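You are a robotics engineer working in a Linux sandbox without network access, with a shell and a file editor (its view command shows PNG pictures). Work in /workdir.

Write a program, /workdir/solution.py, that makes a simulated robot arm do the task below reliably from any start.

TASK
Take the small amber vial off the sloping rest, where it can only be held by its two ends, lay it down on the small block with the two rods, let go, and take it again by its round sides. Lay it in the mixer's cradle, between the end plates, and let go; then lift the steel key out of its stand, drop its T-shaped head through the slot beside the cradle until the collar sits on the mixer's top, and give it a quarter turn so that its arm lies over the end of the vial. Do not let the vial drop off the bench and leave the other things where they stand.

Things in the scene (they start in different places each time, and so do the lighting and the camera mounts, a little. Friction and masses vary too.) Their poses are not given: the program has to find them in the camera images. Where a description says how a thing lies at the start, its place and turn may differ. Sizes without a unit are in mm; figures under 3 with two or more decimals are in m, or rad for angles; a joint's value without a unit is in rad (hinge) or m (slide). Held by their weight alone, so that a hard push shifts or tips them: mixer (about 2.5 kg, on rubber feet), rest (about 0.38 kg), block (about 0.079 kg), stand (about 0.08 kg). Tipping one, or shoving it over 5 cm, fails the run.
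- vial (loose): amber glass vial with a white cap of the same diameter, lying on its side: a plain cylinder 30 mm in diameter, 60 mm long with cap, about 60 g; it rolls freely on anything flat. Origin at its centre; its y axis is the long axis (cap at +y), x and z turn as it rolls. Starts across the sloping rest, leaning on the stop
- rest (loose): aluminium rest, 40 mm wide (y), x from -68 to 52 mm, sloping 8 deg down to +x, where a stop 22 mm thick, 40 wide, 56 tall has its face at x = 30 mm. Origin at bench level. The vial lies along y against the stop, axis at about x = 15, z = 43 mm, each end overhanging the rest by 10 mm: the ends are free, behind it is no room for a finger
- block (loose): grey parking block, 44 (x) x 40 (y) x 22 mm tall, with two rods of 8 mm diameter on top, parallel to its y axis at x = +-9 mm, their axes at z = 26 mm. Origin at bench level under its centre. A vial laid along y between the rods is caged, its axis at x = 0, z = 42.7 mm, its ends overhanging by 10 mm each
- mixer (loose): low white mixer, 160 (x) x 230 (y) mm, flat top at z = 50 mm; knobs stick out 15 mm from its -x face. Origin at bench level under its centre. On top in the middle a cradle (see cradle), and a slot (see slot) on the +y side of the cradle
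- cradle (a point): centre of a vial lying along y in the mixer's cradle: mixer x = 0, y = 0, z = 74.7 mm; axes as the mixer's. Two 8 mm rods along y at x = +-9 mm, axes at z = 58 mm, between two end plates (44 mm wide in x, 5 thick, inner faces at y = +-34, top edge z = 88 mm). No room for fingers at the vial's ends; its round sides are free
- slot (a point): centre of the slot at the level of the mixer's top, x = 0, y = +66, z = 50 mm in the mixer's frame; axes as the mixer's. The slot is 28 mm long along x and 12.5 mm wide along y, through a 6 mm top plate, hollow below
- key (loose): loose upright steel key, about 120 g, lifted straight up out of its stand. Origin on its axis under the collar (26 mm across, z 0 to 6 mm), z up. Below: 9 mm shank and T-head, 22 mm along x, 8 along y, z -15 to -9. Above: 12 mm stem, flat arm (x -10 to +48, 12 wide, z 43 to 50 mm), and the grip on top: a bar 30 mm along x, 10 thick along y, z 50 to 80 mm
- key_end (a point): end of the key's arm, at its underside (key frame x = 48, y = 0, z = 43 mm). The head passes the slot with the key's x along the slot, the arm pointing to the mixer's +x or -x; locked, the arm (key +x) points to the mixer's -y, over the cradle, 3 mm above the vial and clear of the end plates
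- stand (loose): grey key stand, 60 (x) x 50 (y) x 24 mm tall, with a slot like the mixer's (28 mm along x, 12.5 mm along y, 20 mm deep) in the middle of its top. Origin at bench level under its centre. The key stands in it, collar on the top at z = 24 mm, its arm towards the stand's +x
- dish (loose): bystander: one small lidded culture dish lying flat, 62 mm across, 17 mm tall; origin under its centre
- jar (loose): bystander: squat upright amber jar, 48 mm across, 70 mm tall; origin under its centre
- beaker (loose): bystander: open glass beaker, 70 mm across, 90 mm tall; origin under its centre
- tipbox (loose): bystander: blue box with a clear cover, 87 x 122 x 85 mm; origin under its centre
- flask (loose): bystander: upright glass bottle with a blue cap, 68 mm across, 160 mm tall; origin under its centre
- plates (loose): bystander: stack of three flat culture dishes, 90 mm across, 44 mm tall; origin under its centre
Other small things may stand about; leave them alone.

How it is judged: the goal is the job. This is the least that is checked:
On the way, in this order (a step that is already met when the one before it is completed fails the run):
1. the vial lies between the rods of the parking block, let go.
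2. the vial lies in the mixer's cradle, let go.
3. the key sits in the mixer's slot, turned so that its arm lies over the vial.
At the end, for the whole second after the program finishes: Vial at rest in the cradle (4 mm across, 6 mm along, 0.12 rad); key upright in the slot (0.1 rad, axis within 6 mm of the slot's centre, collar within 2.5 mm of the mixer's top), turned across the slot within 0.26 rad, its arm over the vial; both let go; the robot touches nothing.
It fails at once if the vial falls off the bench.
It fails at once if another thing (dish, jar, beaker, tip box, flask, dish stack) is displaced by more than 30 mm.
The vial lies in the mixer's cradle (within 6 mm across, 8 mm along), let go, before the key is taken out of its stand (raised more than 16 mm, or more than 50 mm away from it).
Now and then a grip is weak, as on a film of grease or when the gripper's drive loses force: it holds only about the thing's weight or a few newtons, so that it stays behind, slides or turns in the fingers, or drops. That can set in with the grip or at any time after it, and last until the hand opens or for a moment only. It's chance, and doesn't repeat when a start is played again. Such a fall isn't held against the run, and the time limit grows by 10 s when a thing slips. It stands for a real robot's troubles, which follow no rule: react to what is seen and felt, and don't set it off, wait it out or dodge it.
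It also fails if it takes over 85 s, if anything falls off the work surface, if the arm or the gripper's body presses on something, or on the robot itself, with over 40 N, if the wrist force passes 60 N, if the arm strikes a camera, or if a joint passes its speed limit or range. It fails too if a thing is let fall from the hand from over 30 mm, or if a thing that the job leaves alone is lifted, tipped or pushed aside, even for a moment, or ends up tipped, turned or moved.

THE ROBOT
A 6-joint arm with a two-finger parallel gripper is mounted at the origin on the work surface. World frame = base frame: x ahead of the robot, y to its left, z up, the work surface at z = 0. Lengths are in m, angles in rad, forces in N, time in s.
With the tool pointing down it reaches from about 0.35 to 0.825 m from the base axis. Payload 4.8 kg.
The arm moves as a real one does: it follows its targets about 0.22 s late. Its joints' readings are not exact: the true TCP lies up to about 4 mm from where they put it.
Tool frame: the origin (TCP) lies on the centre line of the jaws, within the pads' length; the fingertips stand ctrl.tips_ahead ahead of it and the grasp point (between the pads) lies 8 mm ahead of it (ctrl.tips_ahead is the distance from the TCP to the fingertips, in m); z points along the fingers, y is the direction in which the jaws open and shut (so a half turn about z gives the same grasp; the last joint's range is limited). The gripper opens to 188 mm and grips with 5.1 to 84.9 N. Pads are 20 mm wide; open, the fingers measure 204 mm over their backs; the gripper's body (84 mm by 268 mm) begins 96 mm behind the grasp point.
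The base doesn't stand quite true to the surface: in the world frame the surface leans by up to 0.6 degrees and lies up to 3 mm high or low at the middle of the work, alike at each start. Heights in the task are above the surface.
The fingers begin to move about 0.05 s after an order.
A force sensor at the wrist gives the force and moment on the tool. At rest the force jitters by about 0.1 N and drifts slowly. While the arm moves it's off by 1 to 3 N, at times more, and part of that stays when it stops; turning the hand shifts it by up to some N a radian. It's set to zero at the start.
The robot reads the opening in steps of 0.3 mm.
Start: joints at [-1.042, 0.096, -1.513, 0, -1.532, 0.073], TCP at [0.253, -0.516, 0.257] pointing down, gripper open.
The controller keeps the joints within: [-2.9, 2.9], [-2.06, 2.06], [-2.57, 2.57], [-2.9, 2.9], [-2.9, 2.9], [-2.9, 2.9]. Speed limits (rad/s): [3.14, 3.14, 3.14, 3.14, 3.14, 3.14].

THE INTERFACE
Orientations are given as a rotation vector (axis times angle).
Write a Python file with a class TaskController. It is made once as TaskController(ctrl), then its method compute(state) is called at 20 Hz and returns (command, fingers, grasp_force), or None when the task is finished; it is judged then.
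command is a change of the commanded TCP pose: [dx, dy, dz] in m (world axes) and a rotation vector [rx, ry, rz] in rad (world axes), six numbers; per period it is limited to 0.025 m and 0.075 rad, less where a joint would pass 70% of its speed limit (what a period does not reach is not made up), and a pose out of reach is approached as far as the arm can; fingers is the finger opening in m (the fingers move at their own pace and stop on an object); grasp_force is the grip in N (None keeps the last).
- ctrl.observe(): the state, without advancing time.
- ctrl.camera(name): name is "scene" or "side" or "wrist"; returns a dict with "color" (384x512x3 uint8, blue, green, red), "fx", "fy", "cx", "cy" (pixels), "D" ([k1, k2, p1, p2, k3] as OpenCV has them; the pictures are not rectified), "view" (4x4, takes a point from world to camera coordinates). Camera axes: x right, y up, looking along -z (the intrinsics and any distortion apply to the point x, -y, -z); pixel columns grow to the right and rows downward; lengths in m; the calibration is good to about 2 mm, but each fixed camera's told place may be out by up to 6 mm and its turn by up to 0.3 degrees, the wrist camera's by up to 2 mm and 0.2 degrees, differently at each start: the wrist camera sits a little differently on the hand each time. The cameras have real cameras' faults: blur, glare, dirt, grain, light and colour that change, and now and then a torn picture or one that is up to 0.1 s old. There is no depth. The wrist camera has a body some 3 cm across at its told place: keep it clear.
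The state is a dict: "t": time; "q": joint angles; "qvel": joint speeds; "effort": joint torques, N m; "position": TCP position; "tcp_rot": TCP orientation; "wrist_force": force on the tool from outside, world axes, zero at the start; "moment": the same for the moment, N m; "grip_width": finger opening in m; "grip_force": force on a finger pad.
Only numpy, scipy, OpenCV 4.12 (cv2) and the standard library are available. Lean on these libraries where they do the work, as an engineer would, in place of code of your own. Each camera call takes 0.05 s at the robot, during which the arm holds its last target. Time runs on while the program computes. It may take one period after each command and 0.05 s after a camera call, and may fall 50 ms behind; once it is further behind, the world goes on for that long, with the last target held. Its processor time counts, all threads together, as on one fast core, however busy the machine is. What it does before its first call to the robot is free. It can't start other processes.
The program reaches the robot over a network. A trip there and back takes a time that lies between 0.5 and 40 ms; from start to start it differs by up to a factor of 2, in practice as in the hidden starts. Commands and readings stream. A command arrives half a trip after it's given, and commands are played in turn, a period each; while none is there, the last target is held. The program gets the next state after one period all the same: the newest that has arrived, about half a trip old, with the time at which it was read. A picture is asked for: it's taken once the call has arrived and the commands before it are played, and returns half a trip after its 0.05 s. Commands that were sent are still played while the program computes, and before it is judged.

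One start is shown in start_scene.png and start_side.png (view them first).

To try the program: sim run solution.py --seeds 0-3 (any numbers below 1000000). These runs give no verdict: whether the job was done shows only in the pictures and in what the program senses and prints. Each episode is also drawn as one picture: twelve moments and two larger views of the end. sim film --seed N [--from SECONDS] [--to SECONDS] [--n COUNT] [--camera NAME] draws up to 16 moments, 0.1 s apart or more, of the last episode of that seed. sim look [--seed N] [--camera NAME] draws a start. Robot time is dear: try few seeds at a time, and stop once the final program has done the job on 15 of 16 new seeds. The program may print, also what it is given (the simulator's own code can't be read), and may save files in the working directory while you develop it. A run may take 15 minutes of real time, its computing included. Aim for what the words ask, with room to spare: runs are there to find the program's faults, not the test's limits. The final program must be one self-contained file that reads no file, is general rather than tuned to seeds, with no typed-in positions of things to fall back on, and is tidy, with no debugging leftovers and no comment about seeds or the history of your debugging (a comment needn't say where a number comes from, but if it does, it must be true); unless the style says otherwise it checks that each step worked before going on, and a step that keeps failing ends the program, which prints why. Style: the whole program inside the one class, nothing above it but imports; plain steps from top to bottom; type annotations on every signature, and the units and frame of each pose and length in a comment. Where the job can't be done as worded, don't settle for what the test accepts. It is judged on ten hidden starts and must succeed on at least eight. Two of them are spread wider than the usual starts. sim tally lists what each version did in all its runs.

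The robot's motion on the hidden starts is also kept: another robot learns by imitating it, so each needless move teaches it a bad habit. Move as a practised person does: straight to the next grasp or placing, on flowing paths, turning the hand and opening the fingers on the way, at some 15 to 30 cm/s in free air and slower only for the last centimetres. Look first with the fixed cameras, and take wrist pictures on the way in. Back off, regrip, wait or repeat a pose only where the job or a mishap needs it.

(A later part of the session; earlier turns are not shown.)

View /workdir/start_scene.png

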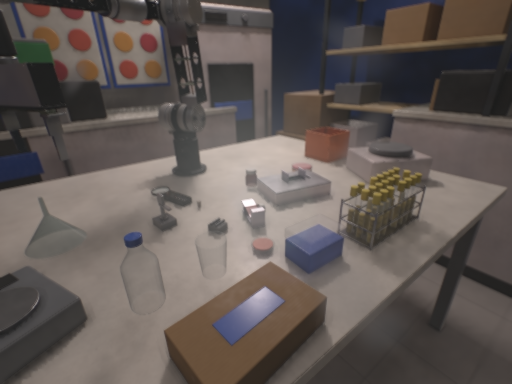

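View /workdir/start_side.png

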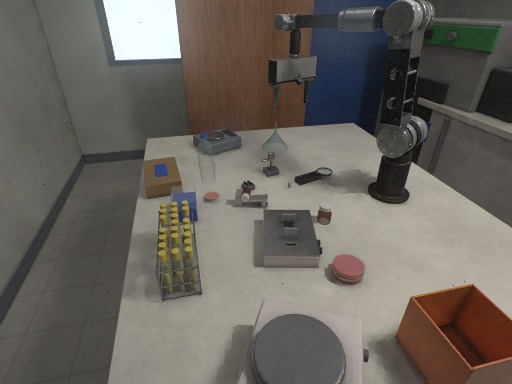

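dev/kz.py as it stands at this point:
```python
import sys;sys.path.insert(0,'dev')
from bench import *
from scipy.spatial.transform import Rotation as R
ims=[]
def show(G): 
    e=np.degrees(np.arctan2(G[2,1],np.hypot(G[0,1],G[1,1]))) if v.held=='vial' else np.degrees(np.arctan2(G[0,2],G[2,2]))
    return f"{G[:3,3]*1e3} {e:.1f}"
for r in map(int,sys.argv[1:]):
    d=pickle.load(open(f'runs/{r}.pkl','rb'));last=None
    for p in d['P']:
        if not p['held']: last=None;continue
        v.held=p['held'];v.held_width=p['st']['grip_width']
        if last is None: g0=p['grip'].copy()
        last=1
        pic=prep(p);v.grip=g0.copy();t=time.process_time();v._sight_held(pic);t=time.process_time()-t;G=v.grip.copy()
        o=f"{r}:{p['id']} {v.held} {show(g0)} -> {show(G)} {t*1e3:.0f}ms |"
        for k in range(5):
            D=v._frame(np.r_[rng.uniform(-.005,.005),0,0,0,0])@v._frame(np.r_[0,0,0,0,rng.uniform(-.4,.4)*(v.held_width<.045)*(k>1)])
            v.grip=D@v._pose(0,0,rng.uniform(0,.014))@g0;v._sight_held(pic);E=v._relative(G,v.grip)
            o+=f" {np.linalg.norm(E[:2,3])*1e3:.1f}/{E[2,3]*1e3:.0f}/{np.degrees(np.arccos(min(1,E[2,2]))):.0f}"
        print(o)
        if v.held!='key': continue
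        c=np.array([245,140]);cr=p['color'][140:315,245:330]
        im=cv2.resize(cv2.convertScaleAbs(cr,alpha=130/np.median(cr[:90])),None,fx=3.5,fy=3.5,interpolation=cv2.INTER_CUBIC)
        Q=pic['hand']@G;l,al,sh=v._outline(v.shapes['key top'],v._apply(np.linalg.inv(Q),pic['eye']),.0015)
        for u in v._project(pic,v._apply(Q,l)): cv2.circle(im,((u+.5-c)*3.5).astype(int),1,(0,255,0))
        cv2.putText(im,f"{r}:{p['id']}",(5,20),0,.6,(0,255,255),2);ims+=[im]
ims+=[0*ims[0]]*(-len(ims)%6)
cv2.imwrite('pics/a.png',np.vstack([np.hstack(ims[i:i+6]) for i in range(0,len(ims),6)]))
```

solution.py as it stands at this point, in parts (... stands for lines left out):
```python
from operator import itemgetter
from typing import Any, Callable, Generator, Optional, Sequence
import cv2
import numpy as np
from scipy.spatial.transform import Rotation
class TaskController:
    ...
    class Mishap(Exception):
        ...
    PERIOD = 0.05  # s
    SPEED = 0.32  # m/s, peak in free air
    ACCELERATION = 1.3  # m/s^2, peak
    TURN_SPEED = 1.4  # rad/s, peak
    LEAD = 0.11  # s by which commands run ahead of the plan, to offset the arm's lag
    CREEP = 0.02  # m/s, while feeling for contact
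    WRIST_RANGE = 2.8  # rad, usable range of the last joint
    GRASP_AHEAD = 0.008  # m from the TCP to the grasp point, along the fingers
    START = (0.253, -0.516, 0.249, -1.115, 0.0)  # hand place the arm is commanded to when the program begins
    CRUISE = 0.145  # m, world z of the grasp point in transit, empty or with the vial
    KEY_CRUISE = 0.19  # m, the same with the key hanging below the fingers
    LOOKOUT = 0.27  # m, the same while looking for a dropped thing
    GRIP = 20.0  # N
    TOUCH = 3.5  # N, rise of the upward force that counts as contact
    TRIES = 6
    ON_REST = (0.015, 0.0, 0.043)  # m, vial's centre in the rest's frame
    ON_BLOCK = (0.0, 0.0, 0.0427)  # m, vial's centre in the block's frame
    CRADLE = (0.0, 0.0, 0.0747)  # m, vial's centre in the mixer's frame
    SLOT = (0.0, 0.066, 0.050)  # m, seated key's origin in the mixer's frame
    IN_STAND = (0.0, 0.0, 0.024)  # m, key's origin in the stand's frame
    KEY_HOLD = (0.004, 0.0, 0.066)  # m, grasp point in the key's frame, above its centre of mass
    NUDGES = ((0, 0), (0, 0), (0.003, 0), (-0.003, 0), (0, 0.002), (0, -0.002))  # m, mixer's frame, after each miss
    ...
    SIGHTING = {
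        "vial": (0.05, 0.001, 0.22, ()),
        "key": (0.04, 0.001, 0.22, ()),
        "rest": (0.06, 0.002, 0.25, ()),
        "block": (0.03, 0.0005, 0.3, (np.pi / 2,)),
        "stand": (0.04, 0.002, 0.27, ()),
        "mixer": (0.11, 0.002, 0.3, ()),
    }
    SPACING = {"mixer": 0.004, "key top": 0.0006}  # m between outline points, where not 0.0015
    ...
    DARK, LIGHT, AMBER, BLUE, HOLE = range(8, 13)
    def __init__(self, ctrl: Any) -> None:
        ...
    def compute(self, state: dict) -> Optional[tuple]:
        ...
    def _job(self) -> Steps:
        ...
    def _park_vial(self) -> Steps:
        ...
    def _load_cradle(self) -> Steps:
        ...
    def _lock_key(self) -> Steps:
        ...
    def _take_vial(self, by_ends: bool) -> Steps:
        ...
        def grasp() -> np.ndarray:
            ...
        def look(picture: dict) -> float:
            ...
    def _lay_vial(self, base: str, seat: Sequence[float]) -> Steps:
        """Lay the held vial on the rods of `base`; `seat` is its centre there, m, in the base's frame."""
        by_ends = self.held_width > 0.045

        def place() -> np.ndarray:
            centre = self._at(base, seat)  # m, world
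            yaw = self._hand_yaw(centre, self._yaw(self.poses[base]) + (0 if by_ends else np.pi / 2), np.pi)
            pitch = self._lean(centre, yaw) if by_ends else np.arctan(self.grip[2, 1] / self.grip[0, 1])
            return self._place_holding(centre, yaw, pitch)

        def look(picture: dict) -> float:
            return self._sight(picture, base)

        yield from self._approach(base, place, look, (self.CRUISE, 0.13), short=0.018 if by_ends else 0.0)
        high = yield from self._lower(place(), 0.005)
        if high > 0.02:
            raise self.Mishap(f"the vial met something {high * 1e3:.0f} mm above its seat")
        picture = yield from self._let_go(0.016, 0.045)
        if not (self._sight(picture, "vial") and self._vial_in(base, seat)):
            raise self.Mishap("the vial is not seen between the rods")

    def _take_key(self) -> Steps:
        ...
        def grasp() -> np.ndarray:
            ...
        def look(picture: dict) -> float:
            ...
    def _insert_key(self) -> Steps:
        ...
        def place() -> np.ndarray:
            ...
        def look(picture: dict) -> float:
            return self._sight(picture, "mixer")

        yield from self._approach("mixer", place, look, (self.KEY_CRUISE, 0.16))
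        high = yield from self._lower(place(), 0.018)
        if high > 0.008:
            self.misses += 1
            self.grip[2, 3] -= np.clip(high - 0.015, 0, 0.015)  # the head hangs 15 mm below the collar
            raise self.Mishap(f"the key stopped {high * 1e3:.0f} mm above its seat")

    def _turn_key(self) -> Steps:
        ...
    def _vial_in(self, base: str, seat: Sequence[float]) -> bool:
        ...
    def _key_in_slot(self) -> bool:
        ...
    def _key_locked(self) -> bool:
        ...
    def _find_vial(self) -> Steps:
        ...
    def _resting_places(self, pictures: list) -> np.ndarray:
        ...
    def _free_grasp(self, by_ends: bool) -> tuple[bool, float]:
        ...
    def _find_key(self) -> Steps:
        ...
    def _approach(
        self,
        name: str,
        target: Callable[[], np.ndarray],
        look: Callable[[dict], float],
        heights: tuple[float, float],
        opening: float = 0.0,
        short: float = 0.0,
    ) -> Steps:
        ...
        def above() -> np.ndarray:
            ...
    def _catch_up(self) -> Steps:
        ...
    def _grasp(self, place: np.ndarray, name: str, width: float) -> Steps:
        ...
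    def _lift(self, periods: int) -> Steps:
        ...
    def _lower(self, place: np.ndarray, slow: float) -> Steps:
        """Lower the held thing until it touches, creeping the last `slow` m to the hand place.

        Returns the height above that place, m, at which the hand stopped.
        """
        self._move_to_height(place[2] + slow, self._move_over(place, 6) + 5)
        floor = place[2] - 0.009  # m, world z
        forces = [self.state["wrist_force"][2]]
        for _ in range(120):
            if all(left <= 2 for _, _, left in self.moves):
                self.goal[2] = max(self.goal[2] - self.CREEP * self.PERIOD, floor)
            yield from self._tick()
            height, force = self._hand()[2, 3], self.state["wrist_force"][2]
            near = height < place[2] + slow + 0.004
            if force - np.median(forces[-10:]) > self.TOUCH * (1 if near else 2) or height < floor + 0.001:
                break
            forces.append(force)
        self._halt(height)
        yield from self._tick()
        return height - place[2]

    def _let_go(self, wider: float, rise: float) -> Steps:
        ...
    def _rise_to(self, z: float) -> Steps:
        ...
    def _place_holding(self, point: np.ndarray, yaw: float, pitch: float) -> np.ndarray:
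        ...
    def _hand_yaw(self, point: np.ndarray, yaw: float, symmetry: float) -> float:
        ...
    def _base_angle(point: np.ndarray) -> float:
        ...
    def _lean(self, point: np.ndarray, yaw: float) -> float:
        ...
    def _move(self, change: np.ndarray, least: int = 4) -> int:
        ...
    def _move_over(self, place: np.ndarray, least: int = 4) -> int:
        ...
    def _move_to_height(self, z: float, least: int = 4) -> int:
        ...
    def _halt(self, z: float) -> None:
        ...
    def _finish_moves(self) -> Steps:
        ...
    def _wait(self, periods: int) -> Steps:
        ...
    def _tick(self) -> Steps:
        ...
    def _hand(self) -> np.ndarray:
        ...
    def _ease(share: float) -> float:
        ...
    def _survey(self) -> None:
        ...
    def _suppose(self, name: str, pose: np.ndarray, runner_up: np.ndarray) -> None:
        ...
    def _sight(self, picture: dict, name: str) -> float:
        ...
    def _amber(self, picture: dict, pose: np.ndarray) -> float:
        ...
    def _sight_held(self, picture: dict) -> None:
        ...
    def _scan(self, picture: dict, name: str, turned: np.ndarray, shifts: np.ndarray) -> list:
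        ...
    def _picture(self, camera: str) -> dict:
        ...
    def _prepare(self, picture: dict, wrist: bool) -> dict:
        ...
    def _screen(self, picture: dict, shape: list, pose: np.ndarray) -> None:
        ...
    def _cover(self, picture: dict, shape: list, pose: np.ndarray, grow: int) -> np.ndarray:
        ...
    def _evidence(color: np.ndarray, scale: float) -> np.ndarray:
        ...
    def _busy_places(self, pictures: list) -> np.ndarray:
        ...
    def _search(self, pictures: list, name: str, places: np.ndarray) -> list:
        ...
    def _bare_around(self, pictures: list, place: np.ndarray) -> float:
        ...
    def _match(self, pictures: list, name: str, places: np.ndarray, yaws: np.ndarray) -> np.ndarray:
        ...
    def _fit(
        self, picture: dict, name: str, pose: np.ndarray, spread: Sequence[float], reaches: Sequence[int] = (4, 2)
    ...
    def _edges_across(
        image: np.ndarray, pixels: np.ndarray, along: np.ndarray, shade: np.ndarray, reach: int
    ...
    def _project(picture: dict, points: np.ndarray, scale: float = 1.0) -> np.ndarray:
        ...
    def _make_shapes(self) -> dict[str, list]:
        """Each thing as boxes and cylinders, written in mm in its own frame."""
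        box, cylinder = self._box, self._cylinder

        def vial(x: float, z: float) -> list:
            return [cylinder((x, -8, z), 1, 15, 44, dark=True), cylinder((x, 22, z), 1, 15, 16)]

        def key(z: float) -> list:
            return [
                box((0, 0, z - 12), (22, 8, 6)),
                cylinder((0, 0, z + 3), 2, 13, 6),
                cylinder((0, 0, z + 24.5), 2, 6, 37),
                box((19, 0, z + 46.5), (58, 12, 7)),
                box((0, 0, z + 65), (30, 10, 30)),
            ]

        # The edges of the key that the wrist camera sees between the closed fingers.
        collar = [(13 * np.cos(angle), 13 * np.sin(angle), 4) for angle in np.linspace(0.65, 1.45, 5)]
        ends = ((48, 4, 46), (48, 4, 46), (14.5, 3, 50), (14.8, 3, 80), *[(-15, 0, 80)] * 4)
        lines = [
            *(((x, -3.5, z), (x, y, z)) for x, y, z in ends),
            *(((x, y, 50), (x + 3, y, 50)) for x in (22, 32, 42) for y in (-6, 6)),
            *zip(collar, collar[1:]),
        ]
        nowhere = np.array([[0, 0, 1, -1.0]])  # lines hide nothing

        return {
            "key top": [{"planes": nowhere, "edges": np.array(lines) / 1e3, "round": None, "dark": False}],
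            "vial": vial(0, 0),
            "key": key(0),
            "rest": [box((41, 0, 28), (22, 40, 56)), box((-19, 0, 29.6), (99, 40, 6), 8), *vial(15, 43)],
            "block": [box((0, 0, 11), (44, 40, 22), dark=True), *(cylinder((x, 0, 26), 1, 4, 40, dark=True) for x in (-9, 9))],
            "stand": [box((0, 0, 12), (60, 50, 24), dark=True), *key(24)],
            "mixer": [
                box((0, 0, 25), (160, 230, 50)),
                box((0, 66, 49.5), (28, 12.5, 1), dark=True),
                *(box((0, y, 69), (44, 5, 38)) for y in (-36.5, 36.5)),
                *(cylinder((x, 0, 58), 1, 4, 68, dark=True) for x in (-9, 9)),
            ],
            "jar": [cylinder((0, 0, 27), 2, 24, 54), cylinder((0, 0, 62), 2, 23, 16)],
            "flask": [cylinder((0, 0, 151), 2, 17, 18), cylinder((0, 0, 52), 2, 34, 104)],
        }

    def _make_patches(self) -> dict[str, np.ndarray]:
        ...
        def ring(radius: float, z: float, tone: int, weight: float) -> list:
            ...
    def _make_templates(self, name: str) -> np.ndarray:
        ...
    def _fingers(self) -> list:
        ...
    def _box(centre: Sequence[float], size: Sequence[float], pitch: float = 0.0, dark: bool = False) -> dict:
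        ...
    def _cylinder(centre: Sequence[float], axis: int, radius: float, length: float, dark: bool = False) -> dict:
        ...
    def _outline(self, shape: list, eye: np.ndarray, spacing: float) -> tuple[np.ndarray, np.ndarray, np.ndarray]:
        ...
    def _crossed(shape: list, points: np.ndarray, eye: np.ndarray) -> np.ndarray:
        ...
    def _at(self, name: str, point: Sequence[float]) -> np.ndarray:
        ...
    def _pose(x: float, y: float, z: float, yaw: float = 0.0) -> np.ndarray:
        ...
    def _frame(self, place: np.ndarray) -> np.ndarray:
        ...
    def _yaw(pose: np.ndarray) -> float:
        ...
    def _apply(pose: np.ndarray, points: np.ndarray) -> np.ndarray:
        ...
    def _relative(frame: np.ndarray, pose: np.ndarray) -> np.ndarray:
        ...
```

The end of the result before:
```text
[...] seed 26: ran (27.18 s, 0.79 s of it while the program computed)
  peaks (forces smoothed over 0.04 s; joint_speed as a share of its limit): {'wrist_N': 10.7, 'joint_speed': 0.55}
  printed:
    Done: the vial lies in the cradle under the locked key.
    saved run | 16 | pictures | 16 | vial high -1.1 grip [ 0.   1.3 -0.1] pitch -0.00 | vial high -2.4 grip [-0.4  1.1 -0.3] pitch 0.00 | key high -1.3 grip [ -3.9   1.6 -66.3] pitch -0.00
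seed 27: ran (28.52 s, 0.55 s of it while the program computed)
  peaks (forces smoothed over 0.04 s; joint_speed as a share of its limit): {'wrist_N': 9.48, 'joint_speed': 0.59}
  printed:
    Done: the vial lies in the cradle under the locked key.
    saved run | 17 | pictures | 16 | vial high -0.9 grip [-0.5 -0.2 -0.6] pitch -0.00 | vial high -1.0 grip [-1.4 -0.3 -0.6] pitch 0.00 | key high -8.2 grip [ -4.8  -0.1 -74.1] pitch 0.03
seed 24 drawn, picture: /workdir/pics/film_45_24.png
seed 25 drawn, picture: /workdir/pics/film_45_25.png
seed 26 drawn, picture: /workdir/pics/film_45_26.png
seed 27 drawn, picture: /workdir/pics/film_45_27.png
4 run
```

```bash
cd /workdir && export OMP_NUM_THREADS=1 OPENBLAS_NUM_THREADS=1; python3 dev/an.py 19 | grep -E "stand|mixer|key"; python3 dev/an.py 19 23.5 28.8 | cut -c1-170 | awk 'NR%2'; python3 dev/kz.py 16 17 18 19 | grep key
```

View /workdir/pics/a.png

```text
8 12.75 mixer  q 0.50 [639.5 241.1   0.4] [-0.3  0.   0.1] 0.49835760809818397 hand [636.3 200.4 148.6]
9 13.31 mixer  q 0.40 [639.5 239.9   0.1] [0.1 0.  0. ] 0.3981397019950312 hand [643.1 243.5 139. ]
11 17.09 stand  q 0.47 [ 604.8 -234.6   -2.5] [6.7 0.  0. ] 0.47223664112726793 hand [ 616.5 -214.5  147.7]
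12 17.66 stand  q 0.49 [ 604.7 -234.4   -3.6] [6.4 0.  0. ] 0.49029334406175157 hand [ 608.6 -234.9  138.5]
13 21.93 key (held) q 0.59 [ -4.4   2.1 -69.8] [ 0.  -0.5  0. ] [0.51, 0.38, 0.59, 0.57, 0.37] hand [640.4 281.9 191.9]
13 21.93 mixer  q 0.39 [643.7 241.6  -0.3] [ 0.4  0.1 -0.1] 0.38525582096584093 hand [640.4 281.9 191.9]
14 22.49 key (held) q 0.58 [ -4.5   2.7 -69.8] [ 0.  -0.5  0. ] [0.69, 0.58, 0.58, 0.58, 0.5] hand [650.2 306.6 175.4]
14 22.49 mixer  q 0.44 [644.1 241.4  -0.4] [ 0.3 -0.  -0.2] 0.4368536527858824 hand [650.2 306.6 175.4]
15 26.76 key  q 0.36 [644.6 304.8  39.5] [-87.1   0.    0. ] None hand [640.6 297.9 107. ]
15 26.76 key  q 0.29 [642.8 317.   39.6] [-85.3   0.    0. ] None hand [640.6 297.9 107. ]
15 26.76 key  q 0.30 [646.6 297.   39.6] [-90.4   0.    0. ] None hand [640.6 297.9 107. ]
15 26.76 key  q 0.36 [644.6 304.8  39.5] [-87.1   0.    0. ] 0.35614806073211774 hand [640.6 297.9 107. ]
23.51 [648.9 304.9 126.2] 0.005 [ 0.2 -0.4  3.8] -0.000 [ 8.9 -0. ] F [ 0.4 -0.8 -2.8] M [ 0.9 -2.5  2.4] w 10.0 g 20.0 key cpu 0
23.61 [648.9 304.9 124.2] 0.005 [ 0.2 -0.4  3.8] -0.000 [8.9 0. ] F [ 0.6 -1.2 -2.6] M [ 0.8 -3.4  4.5] w 10.0 g 20.0 key cpu 1
23.71 [648.9 304.9 122.2] 0.005 [ 0.2 -0.4  3.8] -0.000 [8.9 0. ] F [ 0.9 -1.  -2.5] M [ 2.9 -2.8  3.2] w 10.0 g 20.0 key cpu 0
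23.81 [648.9 304.9 120.2] 0.005 [ 0.2 -0.4  3.8] -0.000 [9.  0.1] F [ 0.7 -1.1 -2.7] M [ 1.8 -1.4  3.8] w 10.0 g 20.0 key cpu 0
23.91 [648.9 304.9 118.2] 0.005 [ 0.1 -0.4  3.8] -0.000 [9.1 0.2] F [ 0.7 -1.1 -2.7] M [ 0.4 -2.1  2.7] w 10.0 g 20.0 key cpu 0
24.01 [648.9 304.9 116.2] 0.005 [ 0.2 -0.4  3.8] -0.000 [9.  0.1] F [ 0.9 -1.3 -3. ] M [ 1.  -3.7  3.2] w 10.0 g 20.0 key cpu 0
24.11 [648.9 304.9 114.2] 0.005 [ 0.2 -0.4  3.8] -0.000 [9.  0.1] F [ 0.5 -1.1 -2.8] M [ 2.9 -3.3  2. ] w 10.0 g 20.0 key cpu 0
24.21 [648.9 304.9 112.2] 0.005 [ 0.1 -0.4  3.8] -0.000 [9.1 0.1] F [ 0.6 -1.1 -3.1] M [ 2.4 -3.8  4.5] w 10.0 g 20.0 key cpu 0
24.31 [648.9 304.9 110.2] 0.005 [ 0.1 -0.4  3.8] -0.000 [9.1 0.1] F [ 0.9 -1.1 -2.9] M [ 1.1 -4.4  2.8] w 10.0 g 20.0 key cpu 0
24.41 [648.9 304.9 110.2] 0.005 [ 0.2 -0.4  1.9] -0.000 [9.  0.1] F [ 0.2 -1.  -0.2] M [4.2 3.4 2.2] w 10.0 g 20.0 key cpu 1
24.51 [648.9 304.9 110.2] 0.005 [ 0.4 -0.4  1.6] -0.000 [ 8.3 -0.1] F [ 0.5 -1.2  0.6] M [-4.8  0.5  3.9] w 10.0 g 20.0 key cpu 0
24.61 [648.9 304.9 110.2] 0.005 [ 0.4 -0.3  1.2] -0.000 [ 8.3 -0.1] F [ 0.7 -1.1  0.6] M [-1.6 -0.1  4.5] w 10.0 g 20.0 key cpu 1
24.71 [648.9 304.9 111.1] 0.005 [ 0.4 -0.4  0. ] -0.000 [ 8.4 -0.1] F [ 0.7 -1.1  0.5] M [-1.   0.8  3.3] w 10.0 g 20.0 key cpu 0
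24.81 [648.9 304.8 111.1] -0.009 [ 0.3 -0.3 -0.1] 0.014 [ 8.5 -0. ] F [ 0.6 -0.8  0.2] M [ 0.9 -1.3  3.9] w 10.0 g 20.0 key cpu 0
24.91 [648.9 304.6 111.1] -0.051 [ 0.3 -0.1 -0.1] 0.053 [8.5 0. ] F [ 0.5 -1.   0.1] M [ 2.4 -2.8  3. ] w 10.0 g 20.0 key cpu 0
25.01 [648.8 304.2 111.1] -0.120 [ 0.4  0.3 -0.2] 0.097 [ 8.5 -0.4] F [ 0.4 -1.2  0.1] M [-5.6 -3.   4.2] w 10.0 g 20.0 key cpu 0
25.11 [648.8 303.8 111.1] -0.212 [ 0.6  0.8 -0.2] 0.144 [ 8.3 -1. ] F [ 1.2 -1.   0.6] M [ -2.  -10.2   3.9] w 10.0 g 20.0 key cpu 0
25.21 [648.6 303.2 111.1] -0.325 [ 0.3  1.  -0.9] 0.184 [ 9.7 -1.1] F [ 0.6 -1.   0.2] M [ 4.6 -9.7  5.9] w 10.0 g 20.0 key cpu 0
25.31 [648.4 302.6 111.1] -0.454 [ 0.5  1.  -1.4] 0.215 [10.2 -1.3] F [ 0.9 -1.2  1.5] M [  2.  -15.6   1.6] w 10.0 g 20.4 key cpu 0
25.41 [648.  302.  111.1] -0.595 [ 1.2  1.2 -1.6] 0.238 [ 9.4 -1.8] F [ 0.6 -0.2  6.1] M [  4.2 -12.2   2.2] w 10.0 g 22.2 key cpu 0
25.51 [647.5 301.4 111.3] -0.743 [ 1.8  1.2 -1.9] 0.254 [ 8.5 -2.9] F [ 0.7 -0.9  8. ] M [  6.3 -18.3   2.7] w 10.0 g 22.5 key cpu 0
25.61 [647.  300.9 111.5] -0.892 [ 2.   1.2 -2. ] 0.262 [ 7.7 -4. ] F [ 0.8 -0.   6.9] M [  8.6 -24.2   2.8] w 10.0 g 22.6 key cpu 0
25.71 [646.4 300.4 111.6] -1.037 [ 2.1  1.  -2.2] 0.263 [ 7.1 -4.9] F [1.1 0.1 6.9] M [  8.4 -26.2   1. ] w 10.0 g 22.6 key cpu 0
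25.81 [645.7 300.1 111.6] -1.173 [ 2.   0.8 -2.2] 0.252 [ 6.4 -5.6] F [0.5 0.5 6.2] M [ 11.1 -23.    1.1] w 10.0 g 22.6 key cpu 1
25.91 [645.2 299.9 111.6] -1.295 [ 2.   0.7 -2.2] 0.229 [ 5.4 -6.5] F [0.8 0.8 6.7] M [ 14.4 -22.   -0.1] w 10.0 g 22.5 key cpu 0
26.01 [644.6 299.8 111.6] -1.398 [ 1.9  0.6 -2.2] 0.198 [ 4.2 -7.3] F [1.3 1.  5.6] M [ 20.2 -28.    1. ] w 10.0 g 22.4 key cpu 0
26.11 [644.2 299.8 111.6] -1.478 [ 1.9  0.4 -2.2] 0.162 [ 3.2 -7.9] F [0.6 0.7 5.7] M [ 22.3 -33.8  -0.8] w 10.0 g 22.3 key cpu 0
26.21 [643.9 299.7 111.6] -1.534 [ 1.8  0.2 -2.2] 0.120 [ 2.4 -8.3] F [1.  1.1 5.5] M [ 21.8 -34.4   0.6] w 10.0 g 22.2 key cpu 0
26.31 [643.8 299.7 111.6] -1.562 [ 1.6  0.1 -2.2] 0.075 [ 1.7 -8.6] F [1.1 1.2 5.6] M [ 19.4 -36.9  -0.2] w 10.0 g 22.2 key cpu 0
26.41 [643.8 299.7 111.6] -1.566 [ 1.4 -0.  -2.2] 0.031 [ 1.4 -8.8] F [1.7 1.2 5.3] M [ 21.7 -35.9  -2.4] w 10.0 g 22.3 key cpu 0
26.51 [643.8 299.7 111.6] -1.566 [ 1.4 -0.1 -2.2] 0.011 [ 1.2 -8.8] F [1.3 1.7 5.4] M [ 20.9 -36.1  -0.3] w 10.0 g 22.3 key cpu 0
26.61 [643.8 299.7 111.6] -1.566 [ 1.3 -0.1 -2.2] 0.007 [ 1.2 -8.9] F [1.5 1.7 5.5] M [ 20.6 -35.2   0.6] w 10.0 g 22.2 None cpu 0
26.71 [643.8 299.7 111.6] -1.566 [-1.  -0.9 -2.5] 0.007 [ 7.1 -5.9] F [0.3 1.2 2.3] M [ 2.8  2.4 -1.3] w 21.4 g 0.0 None cpu 1
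26.88 [643.8 299.7 114.1] -1.566 [-2.  -1.3 -6.3] 0.004 [ 8.7 -5.3] F [ 0.7  0.8 -1.6] M [ 2.2 -1.2 -0.4] w 29.7 g 0.0 None cpu 0
26.98 [643.8 299.7 121.1] -1.566 [ -0.9  -0.8 -11.7] 0.002 [ 4.6 -7.4] F [ 0.2  1.  -1.6] M [-0.1  0.3 -1. ] w 30.1 g 0.0 None cpu 0
27.07 [643.8 299.7 131.1] -1.566 [ -1.2  -0.9 -18.7] 0.001 [ 3.8 -8. ] F [ 0.3  1.  -2.8] M [ 0.  -1.  -0.7] w 30.1 g 0.0 None cpu 0
27.18 [643.8 299.7 142.2] -1.566 [ -1.9  -1.3 -20.9] 0.001 [ 5.6 -6.9] F [ 0.2  0.5 -2.4] M [-1.5 -0.  -1.5] w 30.1 g 0.0 None cpu 0
27.27 [643.8 299.7 152.2] -1.566 [ -1.   -0.9 -18.6] 0.000 [ 3.4 -8.2] F [ 0.6  0.9 -1.6] M [ 0.3 -2.6  0.7] w 30.1 g 0.0 None cpu 0
27.38 [643.8 299.7 159.2] -1.566 [ -0.3  -0.4 -13.7] 0.000 [ 1.4 -9.2] F [ 0.3  0.6 -1. ] M [-0.7 -2.8 -0.9] w 30.1 g 0.0 None cpu 0
27.48 [643.8 299.7 161.6] -1.566 [ 0.  -0.2 -6.5] 0.000 [ 0.4 -9.8] F [ 0.1  0.7 -0.9] M [0.2 0.9 1.7] w 30.1 g 0.0 None cpu 0
16:13 key [ -4.3   0.  -66.6] 0.0 -> [ -3.9   2.  -66.4] 0.0 16ms | 0.3/1/0 0.1/2/0 0.2/1/0 0.4/2/1 0.7/1/1
16:14 key [ -4.3   0.  -66.6] 0.0 -> [ -3.9   1.6 -66.4] 0.0 17ms | 1.1/3/2 1.7/10/0 1.8/8/1 0.6/1/0 1.8/4/3
17:13 key [ -4.4   0.  -66.3] 0.0 -> [ -4.7  -0.9 -74. ] -1.5 24ms | 0.7/-1/1 1.7/9/3 2.4/17/6 1.6/8/3 1.7/9/4
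17:14 key [ -4.4   0.  -66.3] 0.0 -> [ -8.6   0.3 -68.2] 3.7 22ms | 3.8/3/2 3.9/3/2 0.8/-1/1 2.5/-3/3 0.6/-1/1
18:13 key [ -4.3   0.  -66.3] 0.0 -> [ -5.5   1.6 -74.5] -0.9 16ms | 9.3/0/8 1.9/6/1 0.4/-0/0 1.2/7/2 2.1/4/0
18:14 key [ -4.3   0.  -66.3] 0.0 -> [ -5.    1.3 -76.8] -1.9 17ms | 0.1/0/0 4.0/21/2 0.5/2/1 0.1/1/0 2.4/6/0
19:13 key [ -4.4   0.  -66.6] 0.1 -> [ -4.4   2.1 -69.8] -0.5 15ms | 0.1/0/0 0.1/-0/0 0.1/0/0 0.5/-1/1 0.1/0/0
19:14 key [ -4.4   0.  -66.6] 0.1 -> [ -4.7   2.8 -69.4] -0.2 16ms | 8.0/11/0 10.2/13/4 10.5/13/4 8.4/14/18 10.1/-7/10
```

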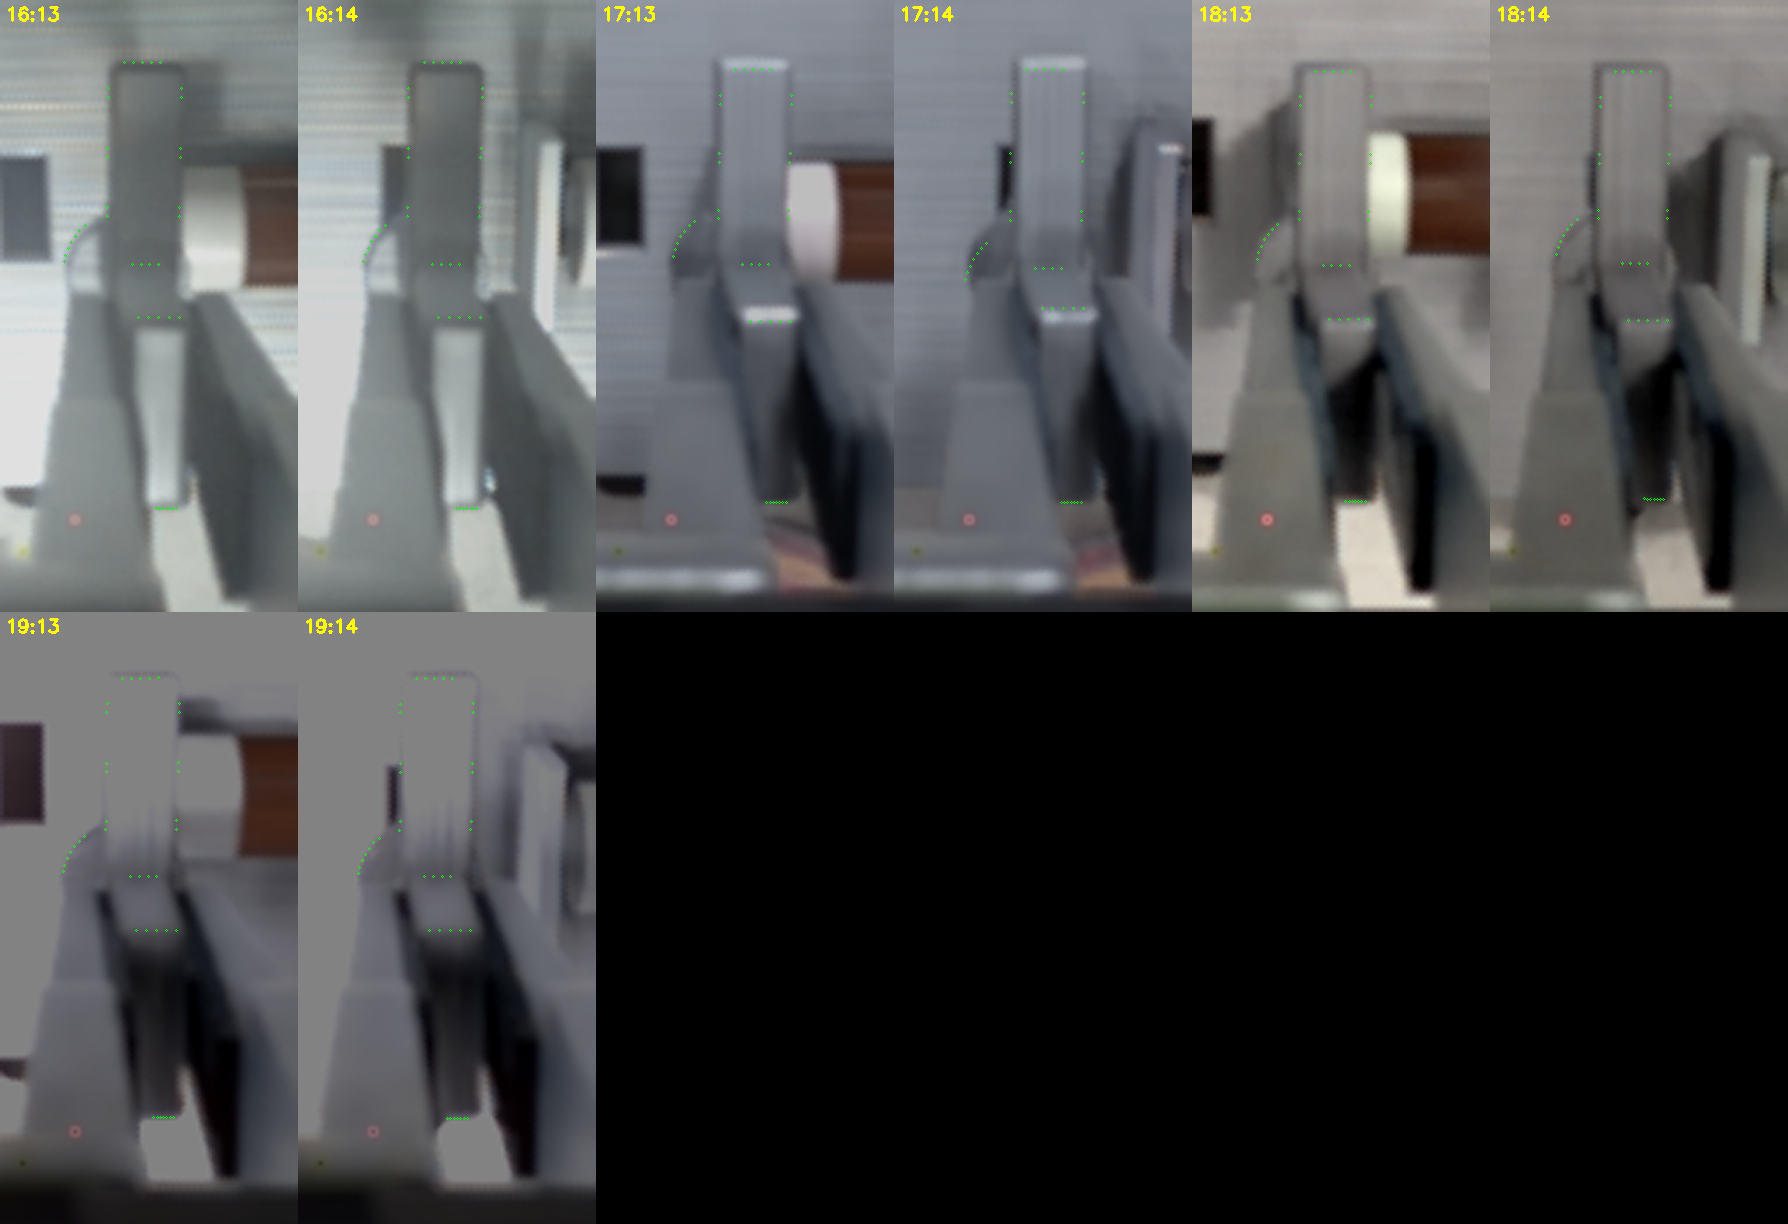

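```bash
cd /workdir && export OMP_NUM_THREADS=1 OPENBLAS_NUM_THREADS=1; cat /tmp/lib.py - > /tmp/p.py <<'E'
rep('''ends = ((48, 4, 46), (48, 4, 46), (14.5, 3, 50), (14.8, 3, 80), *[(-15, 0, 80)] * 4)''',
'''ends = ((48, 4, 45), (46.8, 4, 50), (15, 3, 50), (15, 3, 78.8), (13.8, 3, 80), *[(-15, 0, 78.8)] * 4)''')
rep('''        # The edges of the key that the wrist camera sees between the closed fingers.
''','''        # The edges of the key that the wrist camera sees between the closed fingers. Bevelled edges show
        # as two lines; the bar's rear edge tells the most about the key's height and counts fourfold.
''')
rep('floor = place[2] - 0.009','floor = place[2] - 0.014')
save()
E
python3 /tmp/p.py; python3 dev/kz.py 10 11 12 13 14 16 17 18 19 | grep key
python3 - <<'E'
import pickle,numpy as np
np.set_printoptions(precision=1,suppress=True,linewidth=220)
for r in (10,11,12,13,14,16,17,18,19):
    L=pickle.load(open(f'runs/{r}.pkl','rb'))['L']
    F=np.array([l['st']['wrist_force'][2] for l in L]);Z=np.array([l['planned'][2] for l in L])
    for i in range(30,len(L)-1):
        if L[i]['held'] and Z[i-1]<Z[i-2]-1e-5 and Z[i]>Z[i-1]+1e-5 and Z[i]<.125:
            e=np.array([F[k]-np.median(F[k-10:k]) for k in range(i-22,i+5)]);print(r,L[i]['held'],f'max before {e[:18].max():.1f}',e[18:])
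E
```

```text
10:13 key [ -4.3   0.  -64.5] 0.0 -> [ -5.5   0.  -60.9] 2.5 15ms | 2.2/-2/2 0.9/-1/1 0.2/0/0 0.6/-0/0 2.1/-5/0
10:14 key [ -4.3   0.  -64.5] 0.0 -> [ -3.7   0.  -64.3] 0.0 15ms | 3.5/6/5 0.3/2/0 1.2/11/1 0.3/1/0 0.5/2/1
11:13 key [ -4.4   0.  -64.4] 0.0 -> [ -1.9   1.  -60.6] -0.2 15ms | 0.1/-0/0 0.7/1/1 0.5/1/1 0.5/1/1 0.4/1/1
11:14 key [ -4.4   0.  -64.4] 0.0 -> [ -1.    0.3 -61.5] -1.4 14ms | 1.3/2/2 0.9/2/1 0.6/1/1 1.5/2/2 0.8/1/1
12:13 key [ -4.4   0.  -64.7] 0.1 -> [ -2.6   3.  -59.7] 0.9 20ms | 0.1/1/0 0.1/0/0 0.6/-0/1 0.4/1/1 0.4/1/1
12:14 key [ -4.4   0.  -64.7] 0.1 -> [ -4.2   3.  -64.7] 0.1 17ms | 0.2/-1/0 1.4/5/1 1.4/5/1 0.1/-1/0 0.9/-2/1
13:14 key [ -4.2   0.  -64.5] 0.0 -> [ -2.6   0.5 -65.4] -1.6 21ms | 0.6/2/1 0.8/3/2 0.4/1/1 0.2/1/0 0.3/0/0
13:15 key [ -4.2   0.  -64.5] 0.0 -> [ -2.6   0.5 -65.2] -1.6 22ms | 1.8/7/2 0.6/1/1 0.4/2/1 0.7/2/1 0.5/2/1
14:16 key [ -4.3   0.  -64.3] 0.0 -> [ -8.3   0.8 -66.6] 0.2 16ms | 0.3/-0/0 0.6/-0/0 1.0/1/1 0.1/-0/0 1.1/1/1
14:17 key [ -4.3   0.  -64.3] 0.0 -> [-10.9   1.4 -70.5] 0.9 14ms | 1.3/5/1 1.1/7/2 0.2/-1/0 0.7/7/2 1.4/5/1
14:18 key [ -4.3   0.  -64.3] 0.0 -> [ -9.3   0.9 -69.4] 0.4 15ms | 0.2/-0/0 0.2/-0/0 1.0/2/1 0.4/-1/1 1.4/5/1
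16:13 key [ -4.3   0.  -66.6] 0.0 -> [ -3.6   2.1 -64.6] -0.2 16ms | 0.3/2/0 0.1/1/0 0.4/-0/0 0.2/1/0 0.5/-0/1
16:14 key [ -4.3   0.  -66.6] 0.0 -> [ -2.6   1.6 -65.7] -1.3 15ms | 0.7/1/1 0.7/0/1 0.2/1/0 0.2/0/0 0.4/1/1
17:13 key [ -4.4   0.  -66.3] 0.0 -> [ -3.3   0.  -66.3] 0.0 17ms | 0.2/-0/0 0.4/0/0 0.8/0/1 1.1/1/1 0.1/-0/0
17:14 key [ -4.4   0.  -66.3] 0.0 -> [ -3.4   0.5 -66.3] 0.0 15ms | 0.1/0/0 0.2/0/0 0.7/1/1 3.0/-4/1 0.2/0/0
18:13 key [ -4.3   0.  -66.3] 0.0 -> [ -4.1   2.1 -67.1] 0.3 17ms | 0.0/-0/0 0.1/-0/0 0.9/1/1 0.6/1/1 0.1/0/0
18:14 key [ -4.3   0.  -66.3] 0.0 -> [ -4.    2.2 -67.6] 0.2 15ms | 2.8/12/1 2.3/13/0 0.4/-1/1 0.5/-1/1 2.5/12/1
19:13 key [ -4.4   0.  -66.6] 0.1 -> [ -3.2   2.4 -63.8] 0.5 15ms | 0.2/-1/0 0.0/0/0 13.4/-2/13 0.9/-6/2 11.0/8/15
19:14 key [ -4.4   0.  -66.6] 0.1 -> [ -3.5   3.1 -63.5] 0.8 17ms | 0.1/0/0 0.0/0/0 0.1/0/0 17.9/10/23 9.3/9/9
11 vial max before 1.5 [-1.5 -1.2 -1.2 -0.7  3.6  5.9  6.8  0.5  0.4]
16 vial max before 1.2 [0.  0.4 0.1 0.3 5.3 6.5 5.6 1.  1.1]
16 vial max before 1.2 [ 0.6  0.4  0.6  1.7  5.   9.8 10.7  0.5 -1. ]
16 key max before 0.2 [-0.1 -0.2 -0.1  0.1  6.1  6.4  6.9  6.9  6.6]
17 vial max before 1.2 [ 0.7  0.8  0.6  2.4  5.1  7.7 11.3  1.5 -1.2]
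17 vial max before 1.1 [ 0.2  0.   0.5  1.7  6.7 11.1 11.8  1.2 -2.2]
18 vial max before 1.5 [ 0.5  0.3  0.3  0.4  3.6 10.9  6.6  0.3  0.3]
18 vial max before 1.1 [-0.1  1.6  3.1  3.4  5.9 11.9 11.8 -1.3 -3. ]
19 vial max before 1.5 [ 0.5  0.6  0.5  0.3  4.1  2.6  5.7  0.2 -0.2]
19 vial max before 0.7 [ 0.1  0.4 -0.1  2.7  5.3  7.6  8.6  0.5 -1.1]
```

```bash
cd /workdir && cat /tmp/lib.py - > /tmp/p.py <<'E'
rep('''            raise self.Mishap(f"the vial met something {high * 1e3:.0f} mm above its seat")
''','''            raise self.Mishap(f"the vial met something {high * 1e3:.0f} mm above its seat")
        self.grip[2, 3] -= high
''')
rep('''            raise self.Mishap(f"the key stopped {high * 1e3:.0f} mm above its seat")
''','''            raise self.Mishap(f"the key stopped {high * 1e3:.0f} mm above its seat")
        self.grip[2, 3] -= high
''')
save()
E
python3 /tmp/p.py
cat > dev/x_fault.py <<'E'

_B2=TaskController
class TaskController(_B2):
    n=0; loose=0; since=0; fired=()
    def _grasp(s,place,name,width):
        kind='key' if name=='key' else 'ends' if width>.05 else 'sides'
        s.kind=kind; p=place.copy(); f=FAULT.get(kind) if kind not in s.fired else None
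        s.fired+=(kind,); s.f=None
        if f and f[0]=='off':
            p[:3]+=s._frame(place)[:3,:3]@np.array([f[1],0,f[2]])/1e3; p[4]+=f[3]
        yield from super()._grasp(p,name,width)
        if f and f[0]=='off':
            print('true grip',kind,s.grip[:3,3]*1e3,-f[3])
            s.grip=s._relative(s._frame(place),s.poses[name])
        elif f: s.f=f; s.since=0
    f=None
    def compute(s,st):
        r=super().compute(st)
        if s.f and r is not None:
            s.since+=1
            if s.f[1]<=s.since<s.f[1]+s.f[2]: r=(r[0],s.held_width+.004,r[2])
        return r
E
cat > dev/f.sh <<'E'
#!/bin/bash
cd /workdir; n=dev/run_$1.py; cat solution.py dev/wrap.py dev/x_fault.py > $n; echo "FAULT=$2" >> $n; sim run $n --seeds $1-$1
E
chmod +x dev/f.sh
dev/f.sh 28 "dict(ends=('off',3,9,0),sides=('off',6,4,.15),key=('off',2,10,.2))"
dev/f.sh 29 "dict(ends=('loose',0,14),sides=('loose',0,14),key=('loose',0,16))"
dev/f.sh 30 "dict(ends=('loose',24,5),sides=('loose',28,5),key=('off',-3,6,-.25))"
```

```text
seed 28: ran (34.95 s, 0.72 s of it while the program computed)
  peaks (forces smoothed over 0.04 s; joint_speed as a share of its limit): {'wrist_N': 12.24, 'joint_speed': 0.54}
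  printed:
    true grip ends [-3.2  0.  -9.2] 0
    true grip sides [-4.8  0.  -6. ] -0.15
    true grip key [  8.3   0.  -77.1] -0.2
    26.5 s, trying to lock the key: the key stopped 17 mm above its seat
    28.2 s, trying to lock the key: the key stopped 13 mm above its seat
    Done: the vial lies in the cradle under the locked key.
    saved run | 20 | pictures | 20 | vial high -4.1 grip [-3.8  1.2 -5.3] pitch 0.00 | vial high -1.3 grip [-4.9  2.  -7.8] pitch 0.19 | key high 16.5 grip [ 16.    1.3 -70. ] pitch 0.28 | key high 12.7 grip [ 13.7   1.2 -72.2] pitch 0.28 | key high -7.5 grip [ 10.8   0.9 -79.3] pitch 0.29
seed 28 drawn, picture: /workdir/pics/film_46_28.png
1 run
seed 29: ran (38.5 s, 0.69 s of it while the program computed)
  peaks (forces smoothed over 0.04 s; joint_speed as a share of its limit): {'wrist_N': 12.93, 'joint_speed': 0.58}
  printed:
    5.7 s, trying to park the vial on the block: the vial slipped out of the fingers
    15.4 s, trying to lay the vial in the cradle: the vial slipped out of the fingers
    25.2 s, trying to lock the key: the key slipped out of the fingers
    27.7 s, trying to lock the key: the key slipped out of the fingers
    Done: the vial lies in the cradle under the locked key.
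    saved run | 21 | pictures | 25 | vial high -0.6 grip [ 0.1  0.9 -0.6] pitch -0.00 | vial high -1.3 grip [-1.   0.9 -0.3] pitch 0.00 | key high -2.0 grip [ -5.5   1.7 -66.1] pitch -0.00
seed 29 drawn, picture: /workdir/pics/film_47_29.png
1 run
seed 30: ran (19.77 s, 0.94 s of it while the program computed)
  peaks (forces smoothed over 0.04 s; joint_speed as a share of its limit): {'wrist_N': 3.93, 'joint_speed': 0.45}
  printed:
    6.5 s, trying to park the vial on the block: the vial slipped out of the fingers
    14.2 s, trying to park the vial on the block: the block is not seen where it should be
    15.2 s, trying to park the vial on the block: the block is not seen where it should be
    16.3 s, trying to park the vial on the block: the block is not seen where it should be
    17.4 s, trying to park the vial on the block: the block is not seen where it should be
    18.4 s, trying to park the vial on the block: the block is not seen where it should be
    Stopped: could not park the vial on the block in 6 tries.
    saved run | 22 | pictures | 30
seed 30 drawn, picture: /workdir/pics/film_48_30.png
1 run
```

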